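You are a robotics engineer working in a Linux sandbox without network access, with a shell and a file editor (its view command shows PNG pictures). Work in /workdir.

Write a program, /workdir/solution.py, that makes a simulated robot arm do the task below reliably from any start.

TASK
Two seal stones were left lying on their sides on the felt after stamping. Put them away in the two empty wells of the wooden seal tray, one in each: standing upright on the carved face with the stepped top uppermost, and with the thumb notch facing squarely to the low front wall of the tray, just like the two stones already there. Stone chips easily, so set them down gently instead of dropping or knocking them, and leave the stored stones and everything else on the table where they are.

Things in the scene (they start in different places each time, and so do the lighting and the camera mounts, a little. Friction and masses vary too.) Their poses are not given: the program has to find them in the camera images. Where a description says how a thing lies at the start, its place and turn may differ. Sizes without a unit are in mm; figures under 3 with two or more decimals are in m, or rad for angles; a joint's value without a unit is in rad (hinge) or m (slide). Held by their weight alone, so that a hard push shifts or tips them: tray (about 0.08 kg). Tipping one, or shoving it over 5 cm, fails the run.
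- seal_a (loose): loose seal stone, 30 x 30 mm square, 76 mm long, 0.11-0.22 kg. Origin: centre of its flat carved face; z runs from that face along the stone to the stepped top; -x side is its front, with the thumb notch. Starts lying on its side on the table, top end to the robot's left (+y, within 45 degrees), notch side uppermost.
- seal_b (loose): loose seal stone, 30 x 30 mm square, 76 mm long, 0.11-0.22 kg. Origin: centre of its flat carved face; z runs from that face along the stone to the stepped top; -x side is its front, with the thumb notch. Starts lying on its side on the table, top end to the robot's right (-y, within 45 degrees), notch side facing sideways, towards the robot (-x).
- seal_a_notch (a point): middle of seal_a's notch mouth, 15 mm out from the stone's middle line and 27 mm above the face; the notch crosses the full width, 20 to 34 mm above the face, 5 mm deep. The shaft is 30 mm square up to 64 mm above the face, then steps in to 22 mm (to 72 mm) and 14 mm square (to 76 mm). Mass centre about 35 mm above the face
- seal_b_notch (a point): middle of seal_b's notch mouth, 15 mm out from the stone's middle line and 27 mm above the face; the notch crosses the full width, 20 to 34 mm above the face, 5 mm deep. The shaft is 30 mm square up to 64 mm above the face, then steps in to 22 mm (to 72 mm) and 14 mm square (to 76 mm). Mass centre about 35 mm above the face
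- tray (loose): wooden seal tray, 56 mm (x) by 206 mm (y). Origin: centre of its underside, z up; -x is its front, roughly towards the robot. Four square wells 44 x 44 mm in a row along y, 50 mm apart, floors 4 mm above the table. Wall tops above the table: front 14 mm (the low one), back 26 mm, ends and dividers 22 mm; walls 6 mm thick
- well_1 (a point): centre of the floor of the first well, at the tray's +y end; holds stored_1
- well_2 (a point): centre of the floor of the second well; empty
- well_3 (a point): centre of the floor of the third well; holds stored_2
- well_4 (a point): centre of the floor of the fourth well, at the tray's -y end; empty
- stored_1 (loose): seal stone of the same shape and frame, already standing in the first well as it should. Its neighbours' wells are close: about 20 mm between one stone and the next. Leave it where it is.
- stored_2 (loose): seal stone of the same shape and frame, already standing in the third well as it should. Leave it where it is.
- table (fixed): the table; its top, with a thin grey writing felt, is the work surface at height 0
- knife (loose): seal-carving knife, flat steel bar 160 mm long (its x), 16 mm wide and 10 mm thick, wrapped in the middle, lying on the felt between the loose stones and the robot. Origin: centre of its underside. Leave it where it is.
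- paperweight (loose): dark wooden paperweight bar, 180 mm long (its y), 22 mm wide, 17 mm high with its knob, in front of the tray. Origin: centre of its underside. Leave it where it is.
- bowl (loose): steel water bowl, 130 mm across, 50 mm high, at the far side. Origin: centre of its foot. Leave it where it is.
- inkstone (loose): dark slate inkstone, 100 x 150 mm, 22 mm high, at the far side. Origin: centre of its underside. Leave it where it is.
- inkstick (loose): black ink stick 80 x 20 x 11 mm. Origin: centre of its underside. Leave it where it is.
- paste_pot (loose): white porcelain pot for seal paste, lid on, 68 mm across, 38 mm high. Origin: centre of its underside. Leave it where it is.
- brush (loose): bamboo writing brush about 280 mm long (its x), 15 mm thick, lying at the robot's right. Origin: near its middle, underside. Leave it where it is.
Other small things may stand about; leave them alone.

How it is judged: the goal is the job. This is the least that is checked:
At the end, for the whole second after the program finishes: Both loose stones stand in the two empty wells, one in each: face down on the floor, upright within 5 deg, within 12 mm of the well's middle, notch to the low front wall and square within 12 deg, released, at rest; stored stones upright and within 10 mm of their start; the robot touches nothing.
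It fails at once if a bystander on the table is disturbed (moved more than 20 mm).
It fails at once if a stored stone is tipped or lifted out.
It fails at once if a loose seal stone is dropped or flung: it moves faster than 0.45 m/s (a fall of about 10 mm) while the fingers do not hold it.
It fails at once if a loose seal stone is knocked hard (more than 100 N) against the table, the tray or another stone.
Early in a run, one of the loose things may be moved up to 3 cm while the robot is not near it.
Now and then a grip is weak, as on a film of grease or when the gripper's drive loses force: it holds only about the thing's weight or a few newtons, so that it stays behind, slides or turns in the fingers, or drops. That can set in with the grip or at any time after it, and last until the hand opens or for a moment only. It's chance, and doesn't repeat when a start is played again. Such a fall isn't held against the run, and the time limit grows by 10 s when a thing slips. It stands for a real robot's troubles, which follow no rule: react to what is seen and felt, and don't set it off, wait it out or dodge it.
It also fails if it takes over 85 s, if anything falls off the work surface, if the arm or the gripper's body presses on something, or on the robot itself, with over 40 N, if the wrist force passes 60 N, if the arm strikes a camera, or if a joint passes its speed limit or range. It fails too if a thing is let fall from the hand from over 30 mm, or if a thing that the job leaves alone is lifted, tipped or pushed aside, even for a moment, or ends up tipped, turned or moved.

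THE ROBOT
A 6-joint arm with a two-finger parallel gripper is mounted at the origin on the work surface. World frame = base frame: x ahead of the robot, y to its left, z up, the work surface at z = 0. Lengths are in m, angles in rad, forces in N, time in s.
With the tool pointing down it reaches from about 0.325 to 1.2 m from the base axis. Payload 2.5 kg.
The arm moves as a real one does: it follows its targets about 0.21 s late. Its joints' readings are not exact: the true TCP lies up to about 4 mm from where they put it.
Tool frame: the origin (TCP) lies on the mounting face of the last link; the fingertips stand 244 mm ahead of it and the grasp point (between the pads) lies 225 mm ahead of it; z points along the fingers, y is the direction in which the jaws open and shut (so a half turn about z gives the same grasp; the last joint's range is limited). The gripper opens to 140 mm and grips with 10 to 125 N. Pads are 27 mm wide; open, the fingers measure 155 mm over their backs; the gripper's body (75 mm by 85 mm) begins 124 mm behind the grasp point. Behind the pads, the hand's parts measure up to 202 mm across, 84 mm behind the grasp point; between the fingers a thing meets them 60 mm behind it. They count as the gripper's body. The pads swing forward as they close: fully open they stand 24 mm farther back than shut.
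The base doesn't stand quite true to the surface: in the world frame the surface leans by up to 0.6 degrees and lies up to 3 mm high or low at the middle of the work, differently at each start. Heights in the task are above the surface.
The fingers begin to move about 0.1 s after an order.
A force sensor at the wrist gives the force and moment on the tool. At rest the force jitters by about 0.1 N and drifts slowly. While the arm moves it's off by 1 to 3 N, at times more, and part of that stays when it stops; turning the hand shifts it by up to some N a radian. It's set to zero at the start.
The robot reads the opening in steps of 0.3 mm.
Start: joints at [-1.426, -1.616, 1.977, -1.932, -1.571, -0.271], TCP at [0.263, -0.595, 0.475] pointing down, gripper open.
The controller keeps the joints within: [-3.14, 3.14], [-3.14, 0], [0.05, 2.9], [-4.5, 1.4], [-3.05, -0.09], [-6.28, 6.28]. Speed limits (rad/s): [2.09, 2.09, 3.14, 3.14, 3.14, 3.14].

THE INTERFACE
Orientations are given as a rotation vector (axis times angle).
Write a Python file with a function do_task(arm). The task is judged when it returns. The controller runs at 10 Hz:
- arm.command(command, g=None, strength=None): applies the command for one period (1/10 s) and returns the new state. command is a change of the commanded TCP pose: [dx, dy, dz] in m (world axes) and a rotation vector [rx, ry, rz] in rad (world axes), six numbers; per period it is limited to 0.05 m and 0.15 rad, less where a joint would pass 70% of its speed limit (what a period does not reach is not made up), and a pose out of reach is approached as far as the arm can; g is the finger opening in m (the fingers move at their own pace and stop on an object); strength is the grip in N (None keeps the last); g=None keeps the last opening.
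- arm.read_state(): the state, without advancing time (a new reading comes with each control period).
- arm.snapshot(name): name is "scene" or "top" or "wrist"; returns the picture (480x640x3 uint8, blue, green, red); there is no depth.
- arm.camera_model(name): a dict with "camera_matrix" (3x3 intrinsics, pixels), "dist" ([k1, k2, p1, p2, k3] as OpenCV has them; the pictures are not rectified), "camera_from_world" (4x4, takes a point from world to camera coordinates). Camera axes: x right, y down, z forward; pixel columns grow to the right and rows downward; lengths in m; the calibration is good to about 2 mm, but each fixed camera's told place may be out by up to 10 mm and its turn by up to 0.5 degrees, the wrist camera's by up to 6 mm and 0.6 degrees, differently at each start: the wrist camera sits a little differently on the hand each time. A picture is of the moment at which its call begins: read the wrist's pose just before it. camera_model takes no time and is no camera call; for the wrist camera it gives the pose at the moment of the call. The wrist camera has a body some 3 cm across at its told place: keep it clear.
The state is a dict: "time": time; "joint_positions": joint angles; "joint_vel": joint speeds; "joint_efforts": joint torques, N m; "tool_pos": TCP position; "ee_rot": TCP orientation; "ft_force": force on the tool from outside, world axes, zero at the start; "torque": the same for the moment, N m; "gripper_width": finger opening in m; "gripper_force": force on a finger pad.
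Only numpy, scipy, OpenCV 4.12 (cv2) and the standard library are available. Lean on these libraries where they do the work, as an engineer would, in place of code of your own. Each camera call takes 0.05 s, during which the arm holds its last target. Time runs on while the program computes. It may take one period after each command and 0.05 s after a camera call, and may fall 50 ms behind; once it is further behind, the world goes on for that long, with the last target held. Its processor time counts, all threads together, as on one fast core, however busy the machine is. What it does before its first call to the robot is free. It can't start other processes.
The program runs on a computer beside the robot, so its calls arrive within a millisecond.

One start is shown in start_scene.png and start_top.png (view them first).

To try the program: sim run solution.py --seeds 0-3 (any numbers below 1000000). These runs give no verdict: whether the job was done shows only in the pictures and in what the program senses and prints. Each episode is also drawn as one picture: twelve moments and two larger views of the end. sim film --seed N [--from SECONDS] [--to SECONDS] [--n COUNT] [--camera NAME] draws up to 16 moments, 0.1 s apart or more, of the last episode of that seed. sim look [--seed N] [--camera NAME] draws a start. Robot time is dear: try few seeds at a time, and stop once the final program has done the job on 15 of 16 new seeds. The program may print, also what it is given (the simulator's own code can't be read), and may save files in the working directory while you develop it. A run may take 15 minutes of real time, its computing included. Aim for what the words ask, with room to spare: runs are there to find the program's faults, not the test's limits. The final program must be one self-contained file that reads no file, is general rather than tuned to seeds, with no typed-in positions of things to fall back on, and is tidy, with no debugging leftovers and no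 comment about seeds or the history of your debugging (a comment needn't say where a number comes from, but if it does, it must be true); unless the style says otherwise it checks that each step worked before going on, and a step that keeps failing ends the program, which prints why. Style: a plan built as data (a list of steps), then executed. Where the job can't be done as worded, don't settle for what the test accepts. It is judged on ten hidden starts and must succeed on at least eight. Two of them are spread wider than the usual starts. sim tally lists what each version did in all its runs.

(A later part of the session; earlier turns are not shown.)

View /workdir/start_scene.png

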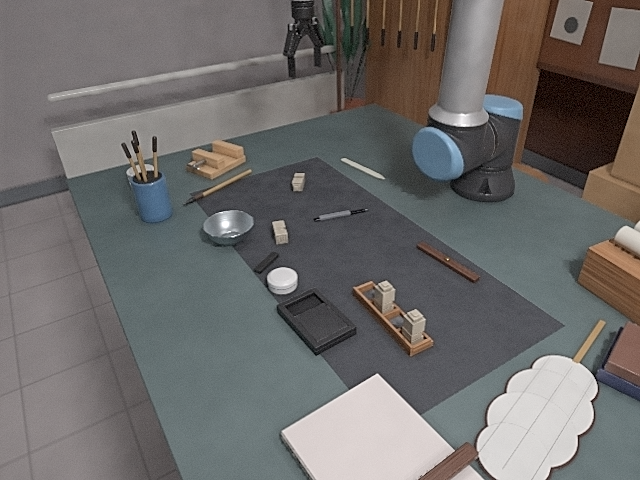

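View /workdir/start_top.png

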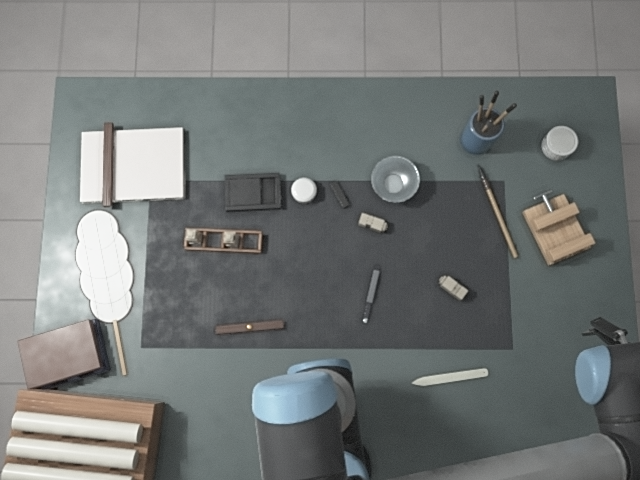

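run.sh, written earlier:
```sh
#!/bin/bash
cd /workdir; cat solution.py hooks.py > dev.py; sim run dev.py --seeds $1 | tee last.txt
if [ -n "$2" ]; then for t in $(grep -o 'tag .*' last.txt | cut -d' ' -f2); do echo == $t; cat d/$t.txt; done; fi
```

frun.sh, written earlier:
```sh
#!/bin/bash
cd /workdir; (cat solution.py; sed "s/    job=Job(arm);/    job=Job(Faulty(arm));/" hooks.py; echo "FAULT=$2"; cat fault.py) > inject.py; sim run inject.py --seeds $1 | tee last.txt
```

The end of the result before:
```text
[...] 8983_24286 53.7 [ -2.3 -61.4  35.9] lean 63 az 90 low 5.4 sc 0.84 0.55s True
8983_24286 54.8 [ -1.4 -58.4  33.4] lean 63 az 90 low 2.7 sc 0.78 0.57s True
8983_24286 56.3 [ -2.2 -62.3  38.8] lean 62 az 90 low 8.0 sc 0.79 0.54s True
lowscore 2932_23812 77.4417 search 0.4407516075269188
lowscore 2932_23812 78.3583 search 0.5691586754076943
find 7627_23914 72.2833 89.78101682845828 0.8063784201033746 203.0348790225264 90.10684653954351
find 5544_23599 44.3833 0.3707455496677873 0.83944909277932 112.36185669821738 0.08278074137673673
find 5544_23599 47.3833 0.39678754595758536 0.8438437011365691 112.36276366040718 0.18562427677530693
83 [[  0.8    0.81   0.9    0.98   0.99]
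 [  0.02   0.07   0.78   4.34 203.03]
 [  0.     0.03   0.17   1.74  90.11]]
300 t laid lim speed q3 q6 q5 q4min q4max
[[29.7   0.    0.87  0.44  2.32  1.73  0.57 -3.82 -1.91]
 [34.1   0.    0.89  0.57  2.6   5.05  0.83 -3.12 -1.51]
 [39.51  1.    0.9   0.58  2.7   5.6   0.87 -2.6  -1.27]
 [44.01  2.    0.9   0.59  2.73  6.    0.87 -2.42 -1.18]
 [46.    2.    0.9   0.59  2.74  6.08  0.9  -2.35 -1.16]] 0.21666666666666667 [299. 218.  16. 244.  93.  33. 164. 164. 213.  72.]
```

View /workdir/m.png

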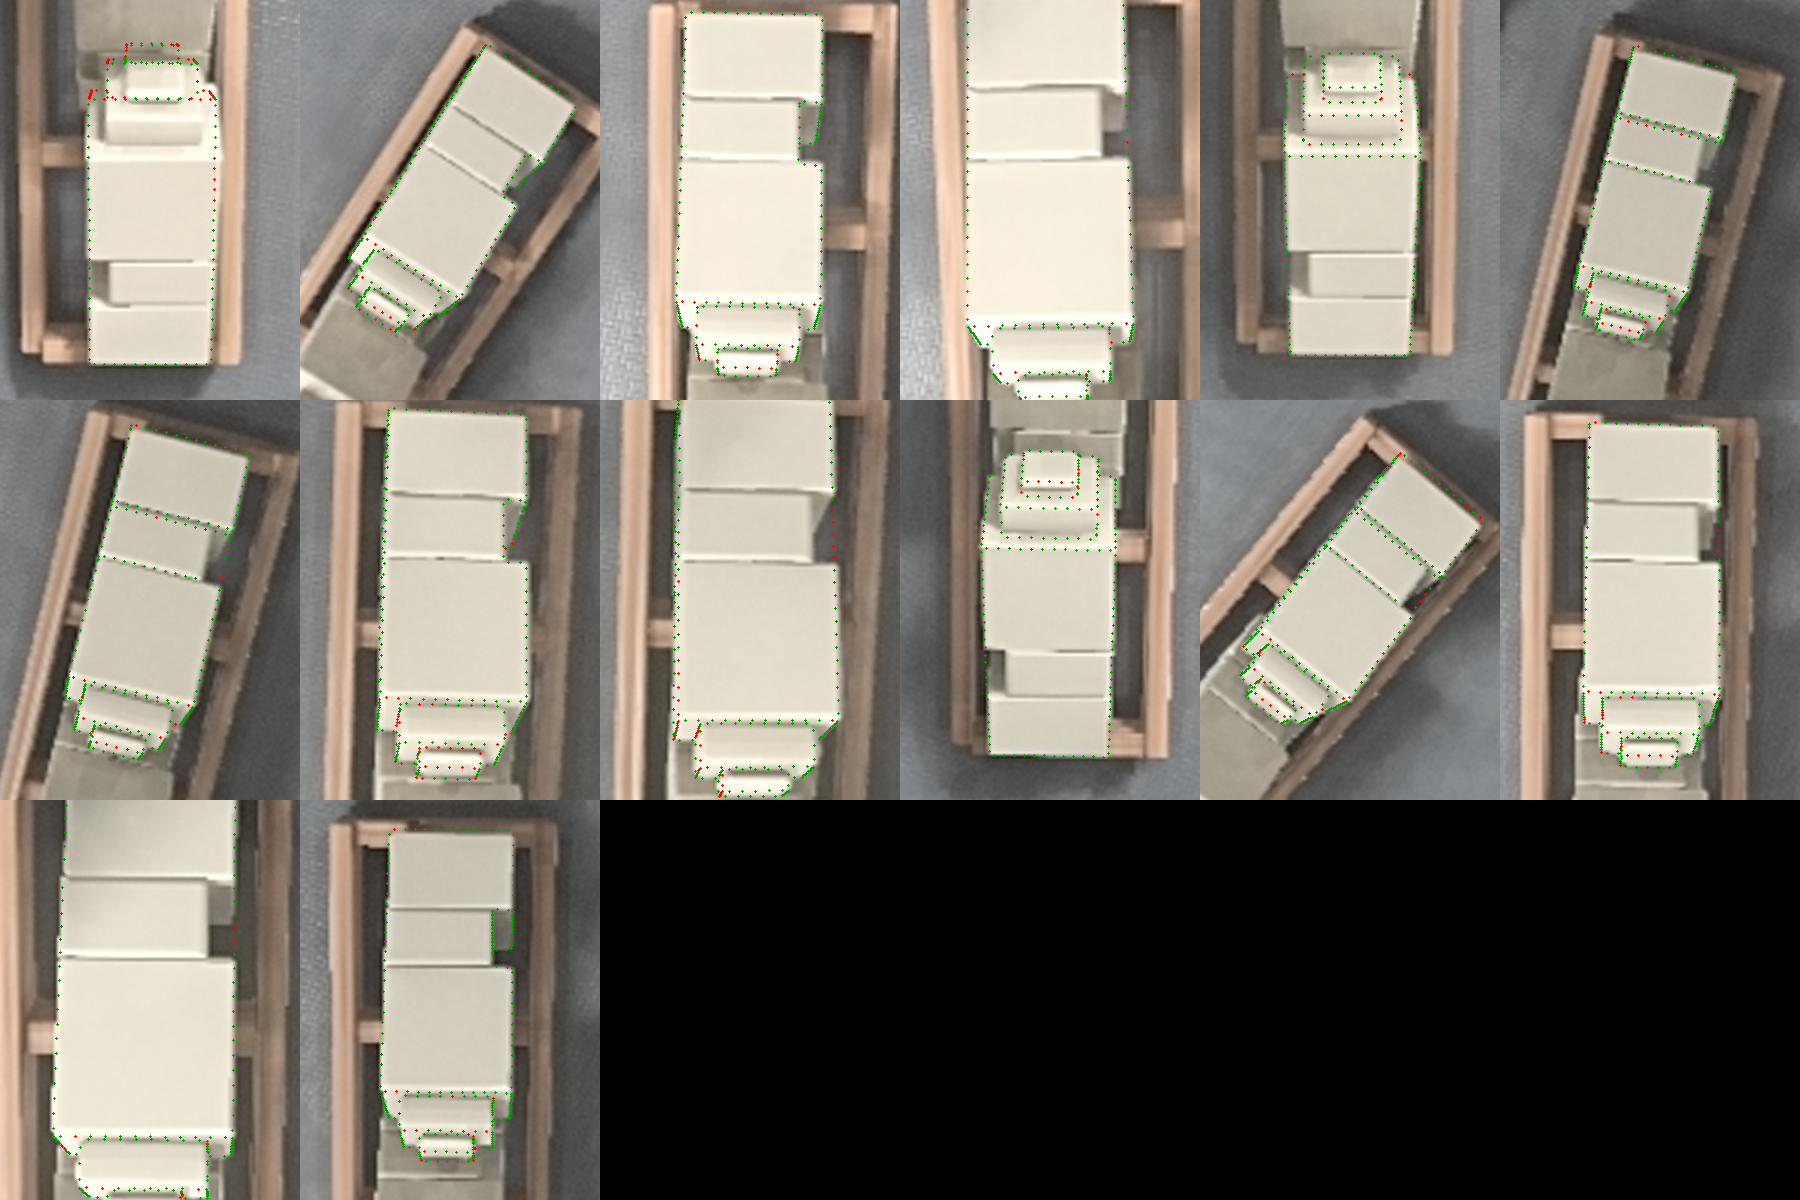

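```bash
cd /workdir && wc -l solution.py && sed -n 1,500p solution.py
```

```bash
cd /workdir && sed -n 500,1000p solution.py
```

```bash
cd /workdir && sed -n 1000,1500p solution.py
```

```bash
cd /workdir && cat run.sh frun.sh hooks.py ed.py; sim tally | tail -60
```

```text
1512 solution.py
"""Put two lying seal stones upright into the empty wells of the seal tray.

Each stone is picked up with a tilted hand, stood on a free patch of felt, gripped again from
above and lowered into its well until the floor is felt. The top camera gives the rough layout;
all close work is measured by fitting box models to the wrist camera's pictures.
"""
import copy
import itertools
from collections import namedtuple
from dataclasses import dataclass

import cv2
import numpy as np
from scipy.ndimage import uniform_filter1d
from scipy.spatial.distance import cdist
from scipy.spatial.transform import Rotation

cv2.setNumThreads(1)

MM = 0.001
DEG = np.pi / 180
UP = np.array([0.0, 0.0, 1.0])


class StepFailed(Exception):
    """A step did not have the result it should have had."""


# ---------------------------------------------------------------- geometry

def frame(rotation=np.eye(3), position=(0, 0, 0)):
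    pose = np.eye(4)
    pose[:3, :3], pose[:3, 3] = rotation, position
    return pose


def turn(axes, angles):
    return Rotation.from_euler(axes, angles).as_matrix()


def shift(x=0.0, y=0.0, z=0.0):
    return frame(position=(x, y, z))


def apply(pose, points):
    return np.asarray(points) @ pose[:3, :3].T + pose[:3, 3]


def unit(vector):
    return vector / np.linalg.norm(vector)


def wrap(angle):
    return (angle + np.pi) % (2 * np.pi) - np.pi


def heading(vector):
    return np.arctan2(vector[1], vector[0])


def lean(pose):
    """Angle between a pose's z axis and the vertical."""
    return np.arccos(np.clip(pose[2, 2], -1, 1))


def difference(a, b):
    """Distance and angle between two poses."""
    return (np.linalg.norm(a[:3, 3] - b[:3, 3]),
            Rotation.from_matrix(a[:3, :3].T @ b[:3, :3]).magnitude())


class Solid:
    """A union of boxes (x0, x1, y0, y1, z0, z1 in mm), with points sampled along its edges."""

    def __init__(self, boxes, spacing):
        bounds = np.reshape(boxes, (-1, 3, 2)) * MM
        self.low, self.high = bounds[..., 0], bounds[..., 1]
        self.corners = np.array([list(itertools.product(*box)) for box in bounds])
        self.middle = (self.low.min(0) + self.high.max(0)) / 2
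        points, tangents = [], []
        for box, axis in itertools.product(bounds, range(3)):
            count = max(2, round(np.ptp(box[axis]) / spacing))
            spans = list(box)
            spans[axis] = box[axis, 0] + np.ptp(box[axis]) * (np.arange(count) + 0.5) / count
            line = np.array(list(itertools.product(*spans)))
            # A true edge has material in one or three of the four quadrants around it.
            around = np.insert([[1, 1], [1, -1], [-1, 1], [-1, -1]], axis, 0, axis=1) * 0.1 * MM
            line = line[sum(self.contains(line + step).astype(int) for step in around) % 2 == 1]
            points.append(line)
            tangents.append(np.tile(np.eye(3)[axis], (len(line), 1)))
        self.points, self.tangents = np.vstack(points), np.vstack(tangents)

    def contains(self, points, margin=0.0):
        points = points[:, None]
        return ((points > self.low - margin) & (points < self.high + margin)).all(2).any(1)

    def seen_from(self, eye):
        """Which edge points the solid does not itself hide from the eye."""
        start = self.points[:, None]
        ray = eye - start + 1e-9
        near, far = (self.low + 0.05 * MM - start) / ray, (self.high - 0.05 * MM - start) / ray
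        enter, leave = np.minimum(near, far).max(2), np.maximum(near, far).min(2)
        return ~((enter < leave) & (leave > 0)).any(1)

    def lowest(self, pose):
        return apply(pose, self.corners.reshape(-1, 3))[:, 2].min()


# The stone as it appears: its rounded edges make it look a little slimmer than it is.
STONE = Solid([(-14.8, 14.8, -14.8, 14.8, 0, 20), (-10, 14.8, -14.8, 14.8, 20, 34),
               (-14.8, 14.8, -14.8, 14.8, 34, 63.8), (-10.6, 10.6, -10.6, 10.6, 63.8, 71.8),
               (-6.2, 6.2, -6.2, 6.2, 71.8, 75.8)], 2.5 * MM)
TRAY = Solid([(-28, -22, -103, 103, 0, 14), (22, 28, -103, 103, 0, 26)]
             + [(-28, 22, y - 3, y + 3, 0, 22) for y in range(-100, 101, 50)], 4 * MM)
WELLS = {number: shift(0, (125 - 50 * number) * MM, 4 * MM) for number in (1, 2, 3, 4)}
STORED_WELLS = (1, 3)
QUARTER_TURNS = [frame(turn("z", k * np.pi / 2)) for k in range(4)]

# The hand's frame is the tool frame moved to the grasp point.
TOOL_FROM_HAND = shift(z=225 * MM)
FULLY_OPEN = 140 * MM


def tip_reach(opening):
    """How far the fingertips stand ahead of the grasp point, in mm; they swing on an arc."""
    return np.sqrt(100 ** 2 - (opening / MM / 2 - 5) ** 2) - 81


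def hand_parts(opening):
    """Corner points, in the hand's frame, of convex parts that cover the gripper, pads first."""
    half, tip = opening / MM / 2, tip_reach(opening)

    def slab(half_width, y0, y1, z):
        return list(itertools.product((-half_width, half_width), (y0, y1), (z,)))

    pad = slab(14, half, half + 8, tip) + slab(14, half, half + 14, tip - 60)
    knuckle = slab(15, half + 4, half + 25, tip - 58) + slab(15, half + 3, half + 32, tip - 85)
    links = slab(19, half + 2, half + 32, tip - 72) + slab(21, 11.5, 72, -150)
    mirrored = [np.multiply(part, (1, side, 1)) for part in (pad, knuckle, links) for side in (1, -1)]
    body = slab(38, -43, 43, -155) + slab(38, -43, 43, -170)
    return np.array([*mirrored, body]) * MM


# ---------------------------------------------------------------- vision

Fit = namedtuple("Fit", "pose score")
Edges = namedtuple("Edges", "local world pixels normals lengths")

# How far a first guess may be out: along x, y, z and about x, y, z.
LYING = np.array([30 * MM, 30 * MM, 8 * MM, 0.7 * DEG, 0.7 * DEG, 30 * DEG])
STANDING = np.array([30 * MM, 30 * MM, 1 * MM, 0.5 * DEG, 0.5 * DEG, 30 * DEG])
PROPPED = np.array([30 * MM, 30 * MM, 20 * MM, 15 * DEG, 15 * DEG, 30 * DEG])
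HELD = np.array([1 * MM, 1 * MM, 1 * MM, 1 * DEG, 1 * DEG, 1 * DEG])
SLIPPED = np.array([6 * MM, 3 * MM, 10 * MM, 3 * DEG, 20 * DEG, 1 * DEG])
MOUNTED = np.array([6 * MM, 6 * MM, 6 * MM, 0.3 * DEG, 0.3 * DEG, 0.3 * DEG])


class View:
    """An undistorted picture with its camera pose, colour masks and a mask of hidden parts."""

    def __init__(self, image, intrinsics, camera, distant=False):
        self.intrinsics, self.camera = intrinsics, camera
        self.from_world = np.linalg.inv(camera)
        lab = cv2.cvtColor(image.astype(np.float32) / 255, cv2.COLOR_BGR2LAB)
        light, red, yellow = cv2.split(cv2.GaussianBlur(lab, (0, 0), 0.7))
        self.lab = cv2.merge([light * 2.55, red, yellow])
        # Colour per lightness is much the same in light and in shade. It is taken relative to the
        # felt's, which is the least warm of the greys that fill most of each picture.
        red, yellow = red / (light + 16), yellow / (light + 16)
        grey = ((np.abs(red) < 0.025) & (np.abs(yellow) < 0.07) & (light > 20))[::4, ::4]
        if grey.any():
            red, yellow = red - np.median(red[::4, ::4][grey]), yellow - np.percentile(yellow[::4, ::4][grey], 30)
        self.wood = ((red > 0.05) & (red > 0.33 * yellow)).astype(np.uint8)
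        dark, usual = np.percentile(light[::4, ::4], (20, 40))
        if distant:  # a stone's shaded sides are too small to tell from its shadow
            cream = (yellow > 0.05) & (light > 1.15 * dark)
        else:  # the felt takes on some colour next to a stone, but it stays dark
            cream = (yellow > np.where(light > 1.4 * usual, 0.05, 0.08)) & (light > 12)
        cream &= np.abs(red) < 0.33 * yellow
        self.stone = (cream | (light > 96)).astype(np.uint8)
        self.hidden = np.zeros(image.shape[:2], np.uint8)
        self.tinted = np.zeros_like(self.hidden)  # where edges can be seen but colours mislead

    def project(self, points):
        pixels = apply(self.from_world, points) @ self.intrinsics.T
        return pixels[..., :2] / np.maximum(pixels[..., 2:], 0.01)

    def on_plane(self, pixels, height):
        """Where the rays through the pixels meet a level plane."""
        pixels = np.asarray(pixels, float)
        rays = np.insert(pixels, 2, 1, axis=-1) @ np.linalg.inv(self.intrinsics).T
        rays = rays @ self.camera[:3, :3].T
        return self.camera[:3, 3] + rays * (height - self.camera[2, 3]) / rays[..., 2:]

    def pixels_per_metre(self, point):
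        return self.intrinsics[0, 0] / apply(self.from_world, point)[2]

    def silhouette(self, parts, pose):
        mask = np.zeros_like(self.hidden)
        for part in np.round(self.project(apply(pose, parts)) * 16).astype(np.int32):
            cv2.fillConvexPoly(mask, cv2.convexHull(part), 1, shift=4)
        return mask

    def hide(self, parts, pose, margin):
        """Leave out what the parts cover, and `margin` pixels around it."""
        self.hidden |= cv2.dilate(self.silhouette(parts, pose), np.ones((2 * margin + 1,) * 2))

    def map_of(self, layer, height, corner, cell, shape):
        """Resample an image layer onto a level grid: columns along x, rows along y."""
        grid = np.array([[cell, 0, corner[0]], [0, cell, corner[1]], [0, 0, height], [0, 0, 1]])
        return cv2.warpPerspective(layer, self.intrinsics @ self.from_world[:3] @ grid, shape,
                                   flags=cv2.INTER_LINEAR | cv2.WARP_INVERSE_MAP)

    def clutter(self, pose, floor):
        """Where on the felt the picture shows wood, or sharp edges not of a stone at the pose."""
        edges = cv2.Canny(self.lab[..., 0].astype(np.uint8), 80, 120, L2gradient=True) | self.wood
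        ignored = cv2.dilate(self.silhouette(STONE.corners, pose) | self.hidden, np.ones((9, 9)))
        return self.on_plane(np.argwhere((edges > 0) & (ignored == 0))[:, ::-1], floor + 6 * MM)

    def edges(self, solid, pose):
        """The solid's edge points that this picture shows."""
        seen = solid.seen_from(apply(np.linalg.inv(pose), self.camera[:3, 3]))
        local = solid.points[seen]
        world = apply(pose, local)
        pixels = self.project(world)
        along = self.project(apply(pose, local + solid.tangents[seen] * MM)) - pixels
        lengths = np.linalg.norm(along, axis=1) + 1e-9
        normals = along[:, ::-1] * (1, -1) / lengths[:, None]
        height, width = self.hidden.shape
        keep = ((pixels > 4) & (pixels < (width - 5, height - 5))).all(1)
        keep[keep] = self.hidden[tuple(np.round(pixels[keep, ::-1]).astype(int).T)] == 0
        return Edges(local[keep], world[keep], pixels[keep], normals[keep], lengths[keep])

    def across(self, layer, edges, offsets):
        """Values of an image layer along each edge point's normal."""
        at = edges.pixels[:, None] + edges.normals[:, None] * np.asarray(offsets)[:, None]
        return cv2.remap(layer, at.astype(np.float32), None, cv2.INTER_LINEAR,
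                         borderMode=cv2.BORDER_REPLICATE).astype(np.float32)

    def contrast(self, edges, offsets):
        """Strength of the colour step at each offset from each edge point."""
        step = (self.across(self.lab, edges, offsets + 0.8)
                - self.across(self.lab, edges, offsets - 0.8))
        return np.linalg.norm(step, axis=2)

    def outline_side(self, solid, pose, edges):
        """+1 or -1 where an edge point is on the solid's outline (the inner side), else 0."""
        inside = self.across(self.silhouette(solid.corners, pose), edges, [-2.5, 2.5])
        return (inside[:, 1] - inside[:, 0]) * ~self.across(self.tinted, edges, [-3, 3]).any(1)

    def sensitivity(self, edges, pivot, axes):
        """How each edge point moves along its normal as the solid shifts and turns."""
        step = 1e-4
        moves = [*axes.T] + [np.cross(axis, edges.world - pivot) for axis in axes.T]
        return np.stack([((self.project(edges.world + step * move) - edges.pixels)
                          * edges.normals).sum(1) / step for move in moves], axis=1)


MIN_EDGE_POINTS = 25


def best(fits):
    return max(fits, key=lambda fit: fit.score)


def refine(view, solid, guess, spread, mask=None, axes=np.eye(3), reach=10 * MM):
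    """Fit a pose: first the outline to a colour mask, then all edges to the picture's."""
    pivot = apply(guess, solid.middle)
    scale = view.pixels_per_metre(pivot)
    stages = [] if mask is None else [(True, max(3, k * reach * scale)) for k in (1, 0.7, 0.4, 0.3)]
    stages += [(False, pixels) for pixels in (3.5, 2.5, 2)]
    soft_mask = None if mask is None else cv2.blur(mask * 100, (3, 3))
    pose, motion = guess, np.zeros(6)
    for by_outline, pixels in stages:
        edges = view.edges(solid, pose)
        if len(edges.local) < MIN_EDGE_POINTS:
            return Fit(guess, 0.0)
        offsets = np.arange(-pixels, pixels + 0.01, 1.0 if by_outline else 0.25)
        if by_outline:
            strength = view.outline_side(solid, pose, edges)[:, None] * (
                view.across(soft_mask, edges, offsets + 1) - view.across(soft_mask, edges, offsets - 1))
            strength[view.across(view.hidden, edges, offsets) > 0] = 0
        else:
            strength = view.contrast(edges, offsets)
        peak = np.argmax(strength * (1 - 0.3 * (offsets / pixels) ** 2), axis=1)
        trust = np.clip((strength[np.arange(len(peak)), peak] - 4) / 16, 0, 1)
        trust *= (peak > 0) & (peak < len(offsets) - 1)
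        jacobian = view.sensitivity(edges, apply(pose, solid.middle), axes) * spread
        change = np.zeros(6)
        for tolerance in (pixels, pixels / 2, pixels / 4):
            miss = offsets[peak] - jacobian @ change
            weight = trust / (1 + (miss / tolerance) ** 2) / max(pixels, 2) ** 2
            change = np.linalg.solve(jacobian.T * weight @ jacobian + np.eye(6),
                                     jacobian.T * weight @ offsets[peak] - motion)
        motion += change
        translation, rotation = (motion * spread).reshape(2, 3) @ axes.T
        pose = (frame(Rotation.from_rotvec(rotation).as_matrix(), pivot + translation)
                @ frame(position=-pivot) @ guess)
    return Fit(pose, agreement(view, solid, pose, mask))


def scan(view, solid, guess, shifts):
    """Try every one of the small shifts of a pose against the picture's edges."""
    edges = view.edges(solid, guess)
    if len(edges.local) < MIN_EDGE_POINTS:
        return Fit(guess, 0.0)
    offsets = np.arange(-40, 40.1, 0.5)
    strength = np.sqrt(np.minimum(view.contrast(edges, offsets), 40)) * edges.lengths[:, None]
    moved = np.einsum("ij,kj->ik", view.sensitivity(edges, guess[:3, 3], np.eye(3))[:, :3], shifts)
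    index = np.clip(np.round(2 * (moved + 40)).astype(int), 0, len(offsets) - 1)
    votes = np.take_along_axis(strength, index, axis=1).sum(0) / edges.lengths.sum()
    return Fit(frame(position=shifts[votes.argmax()]) @ guess, votes.max())


def polish(view, guess, spread, axes=np.eye(3)):
    """Fit a stone by its edges alone, from a close guess."""
    pose = refine(view, STONE, guess, spread, None, axes).pose
    return Fit(pose, agreement(view, STONE, pose, view.stone))


def unless_beaten(fit, rivals):
    """Keep the expected fit unless another is clearly better."""
    rival = best(rivals)
    return rival if rival.score > fit.score + 0.04 else fit


def edge_support(view, edges):
    """0 to 1: the share of the edges' length that the picture shows."""
    if len(edges.local) < MIN_EDGE_POINTS:
        return 0.0
    strength = view.contrast(edges, np.arange(-2.5, 2.6, 0.5))
    near = strength[:, 3:-3].max(1)
    return np.average(np.clip((near - 3) / 7, 0, 1) * (near > 0.8 * strength.max(1)), weights=edges.lengths)


def agreement(view, solid, pose, mask):
    """0 to 1: how well the picture shows the solid's edges and its outline."""
    edges = view.edges(solid, pose)
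    if len(edges.local) < MIN_EDGE_POINTS:
        return 0.0
    support = edge_support(view, edges)
    side = view.outline_side(solid, pose, edges)
    if mask is None or not side.any():
        return support
    sides = view.across(mask, edges, [-3, 3])[side != 0]
    inner, outer = np.where(side[side != 0, None] > 0, sides[:, ::-1], sides).T
    return (support + np.average(inner * (1 - 0.6 * outer), weights=edges.lengths[side != 0])) / 2


def shown_share(view, pose):
    """How much of a stone is inside the picture and not behind the hand."""
    facing = STONE.seen_from(apply(np.linalg.inv(pose), view.camera[:3, 3]))
    return len(view.edges(STONE, pose).local) / facing.sum()


def overlap(view, pose, blob):
    """Intersection over union of a stone's silhouette and a blob."""
    silhouette = view.silhouette(STONE.corners, pose) & (1 - (view.hidden | view.tinted))
    return cv2.countNonZero(silhouette & blob) / max(cv2.countNonZero(silhouette | blob), 1)


def best_stone_fit(view, guesses, blob, spread, axes=np.eye(3), tries=2):
    """Refine the guesses whose silhouettes cover the blob best; return the best fit."""
    ranked = sorted(guesses, key=lambda guess: overlap(view, guess, blob), reverse=True)[:tries]
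    return best([refine(view, STONE, guess, spread, view.stone, axes) for guess in ranked])


def fit_standing(view, place):
    """Fit a stone standing, with any heading, within about 10 mm of a place.

    It is scored on its upper part only, since a well would hide its foot.
    """
    steps = np.arange(-11, 11.1, 0.75) * MM
    shifts = np.array(list(itertools.product(steps, steps, [0])))
    rough = [scan(view, STONE, frame(turn("z", yaw * DEG), place), shifts) for yaw in range(0, 90, 5)]
    fits = []
    for guess in sorted(rough, key=lambda fit: fit.score)[-4:]:
        pose = polish(view, guess.pose, HELD * (2, 2, 1, 0.5, 0.5, 3)).pose
        edges = view.edges(STONE, pose)
        upper = Edges(*(values[edges.local[:, 2] > 35 * MM] for values in edges))
        top = view.silhouette(STONE.corners[3:], pose)
        coloured = cv2.countNonZero(top & view.stone) / max(cv2.countNonZero(top), 1)
        fits.append(Fit(pose, (2 * edge_support(view, upper) + 1) / 3 * coloured))
    return best(fits)


def fit_held(view, hand, last, gripped):
    """Fit a stone in the fingers, given where it was in the hand when last seen and when gripped.

    It may have slid down, and swung about the jaws' axis towards hanging upright.
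    """
    axes = hand[:3, :3]

    def slips(start, drops, pitches, rolls=(0,)):
        turns = [frame(turn("yx", (pitch * DEG, roll * DEG))) for pitch in pitches for roll in rolls]
        return [shift(z=-drop * MM) @ hand @ swing @ start for drop in drops for swing in turns]

    def by_edges(guesses, tries):
        ranked = sorted(guesses, key=lambda guess: edge_support(view, view.edges(STONE, guess)))
        return [polish(view, guess, 3 * HELD, axes) for guess in ranked[-tries:]]

    def plausible(pose):
        return lean(pose) < lean(hand @ gripped) + 12 * DEG

    fit = polish(view, hand @ last, HELD, axes)
    rivals = [refine(view, STONE, hand @ last, SLIPPED, view.stone, axes, reach=6 * MM)]
    rivals += by_edges(slips(last, np.arange(-9, 20, 1.5), [0]) + slips(gripped, np.arange(0, 48, 1.5), [0]), 2)
    if fit.score < 0.85 and unless_beaten(fit, rivals).score < 0.9:
        rivals += by_edges(slips(gripped, range(0, 46, 3), (-7, 0, 7), (-4, 0, 4)), 5)
    if fit.score < 0.78 and unless_beaten(fit, rivals).score < 0.9:
        window = view.silhouette(STONE.corners * 3 - STONE.middle * 2, hand @ gripped)
        guesses = filter(plausible, slips(gripped, range(0, 46, 5), range(-90, 91, 10)))
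        rivals.append(best_stone_fit(view, guesses, view.stone & window & (1 - view.tinted), SLIPPED, axes, 8))
    return unless_beaten(fit, [fit] + [rival for rival in rivals if plausible(rival.pose)])


def notch_evidence(view, pose):
    """For each quarter turn of a stone about its axis, how well the picture shows a notch there.

    Along a plain side the colour runs smoothly past the notch's height; where the notch cuts
    the side, or the corner strip of the next side, it does not.
    """
    across = np.array([-13, -11.7, -7, -2.5, 2.5, 7, 11.7, 13])
    heights = np.array([16, 38, 22.5, 24, 25.5, 27, 28.5, 30, 31.5])
    side = np.stack(np.broadcast_arrays(-15.0, across[:, None], heights), axis=-1) * MM
    evidence = np.zeros(4)
    for k, quarter in enumerate(QUARTER_TURNS):
        points = apply(pose @ quarter, side)
        facing = -(pose @ quarter)[:3, 0] @ unit(view.camera[:3, 3] - points.mean((0, 1)))
        at = view.project(points).astype(np.float32)
        hidden = cv2.remap(view.hidden, at, None, cv2.INTER_NEAREST, borderValue=1).any(1)
        colour = cv2.remap(view.lab, at, None, cv2.INTER_LINEAR)
        ends, middle = colour[:, :2], colour[:, 2:]
        outside = middle - np.clip(middle, ends.min(1, keepdims=True), ends.max(1, keepdims=True))
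        votes = np.clip(np.linalg.norm(outside, axis=2).max(1) / 5 - 1, -1, 1)
        votes *= ~hidden * np.clip(3 * facing - 0.9, 0, 1)
        evidence[k] += votes.sum()
        evidence[(k + 1) % 4] += votes[:2].sum()
        evidence[(k - 1) % 4] += votes[-2:].sum()
    return evidence


def stone_blobs(view):
    """Masks and centres (pixels) of the stone-coloured patches of about a stone's size."""
    mask = cv2.morphologyEx(view.stone & (1 - (view.hidden | view.tinted)), cv2.MORPH_OPEN, np.ones((3, 3)))
    count, labels, stats, centres = cv2.connectedComponentsWithStats(mask)
    for label in range(1, count):
        scale = view.pixels_per_metre(view.on_plane(centres[label], 30 * MM))
        if 500 < stats[label, cv2.CC_STAT_AREA] / (scale * MM) ** 2 < 6000:
            yield (labels == label).astype(np.uint8), centres[label]


def spread_for(tilt):
    """A stone stands or lies flat on the felt, unless something props it up."""
    if tilt < 4 * DEG:
        return STANDING
    return LYING if abs(tilt - np.pi / 2) < 4 * DEG else PROPPED


def fit_blob(view, blob, centre, floor, leans):
    """Fit a stone of unknown heading to a blob, trying each of the given leans."""
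    fits = []
    for tilt in leans:
        spread, guesses = spread_for(tilt), []
        for azimuth in np.arange(0, 90 if spread is STANDING else 360, 15) * DEG:
            pose = frame(turn("ZY", (azimuth, tilt))) @ frame(position=-STONE.middle)
            guesses.append(frame(position=view.on_plane(centre, floor - STONE.lowest(pose))) @ pose)
        fit = best_stone_fit(view, guesses, blob, spread)
        if tilt > 60 * DEG:
            ends_swapped = fit.pose @ frame(turn("y", np.pi), 2 * STONE.middle) @ shift(z=3 * MM)
            fit = best([fit, refine(view, STONE, ends_swapped, spread, view.stone)])
        # Mark down a fit that leaves much of the blob unexplained, and a freer one a little.
        penalty = 0.7 * max(0.7 - overlap(view, fit.pose, blob), 0) + 0.06 * (spread is PROPPED)
        fits.append(Fit(fit.pose, fit.score - penalty))
    return best(fits)


def fit_propped(view, rough, floor):
    """Refit a stone that may rest on something: a rough fit gives its place and line, not its lean."""
    steps = np.arange(-9, 9.1, 1.5) * MM
    shifts = np.array(list(itertools.product(steps, steps, [0])))
    centre = view.project(apply(rough, STONE.middle))
    guesses = []
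    for end, tilt, lift in itertools.product((0, np.pi), np.arange(14, 106, 8) * DEG, (0, 16 * MM)):
        pose = frame(turn("ZY", (heading(rough[:3, 2]) + end, tilt))) @ frame(position=-STONE.middle)
        pose = frame(position=view.on_plane(centre, floor + lift - STONE.lowest(pose))) @ pose
        guesses.append(scan(view, STONE, pose, shifts))
    ranked = sorted(guesses, key=lambda fit: fit.score)[-6:]
    return best([polish(view, fit.pose @ quarter, PROPPED / 3) for fit in ranked for quarter in QUARTER_TURNS])


def match_tray(view, centre, extent, cell, yaws, floor, filled):
    """Search level maps of wood and stone colour for the tray; returns a rough pose."""
    size, margin = int(2 * extent / cell), int(125 * MM / cell)
    corner = np.array(centre[:2]) - extent - margin * cell
    shape = (size + 2 * margin + 1,) * 2
    shown = 1.0 - view.hidden.astype(np.float32)
    maps = np.dstack([view.map_of((layer - np.float32(0.3)) * shown, floor + height, corner, cell, shape)
                      for layer, height in ((view.wood, 18 * MM), (view.stone, 64 * MM))])
    grid = np.stack(np.meshgrid(*[np.arange(-margin, margin + 1) * cell] * 2, [10 * MM]), axis=-1)
```

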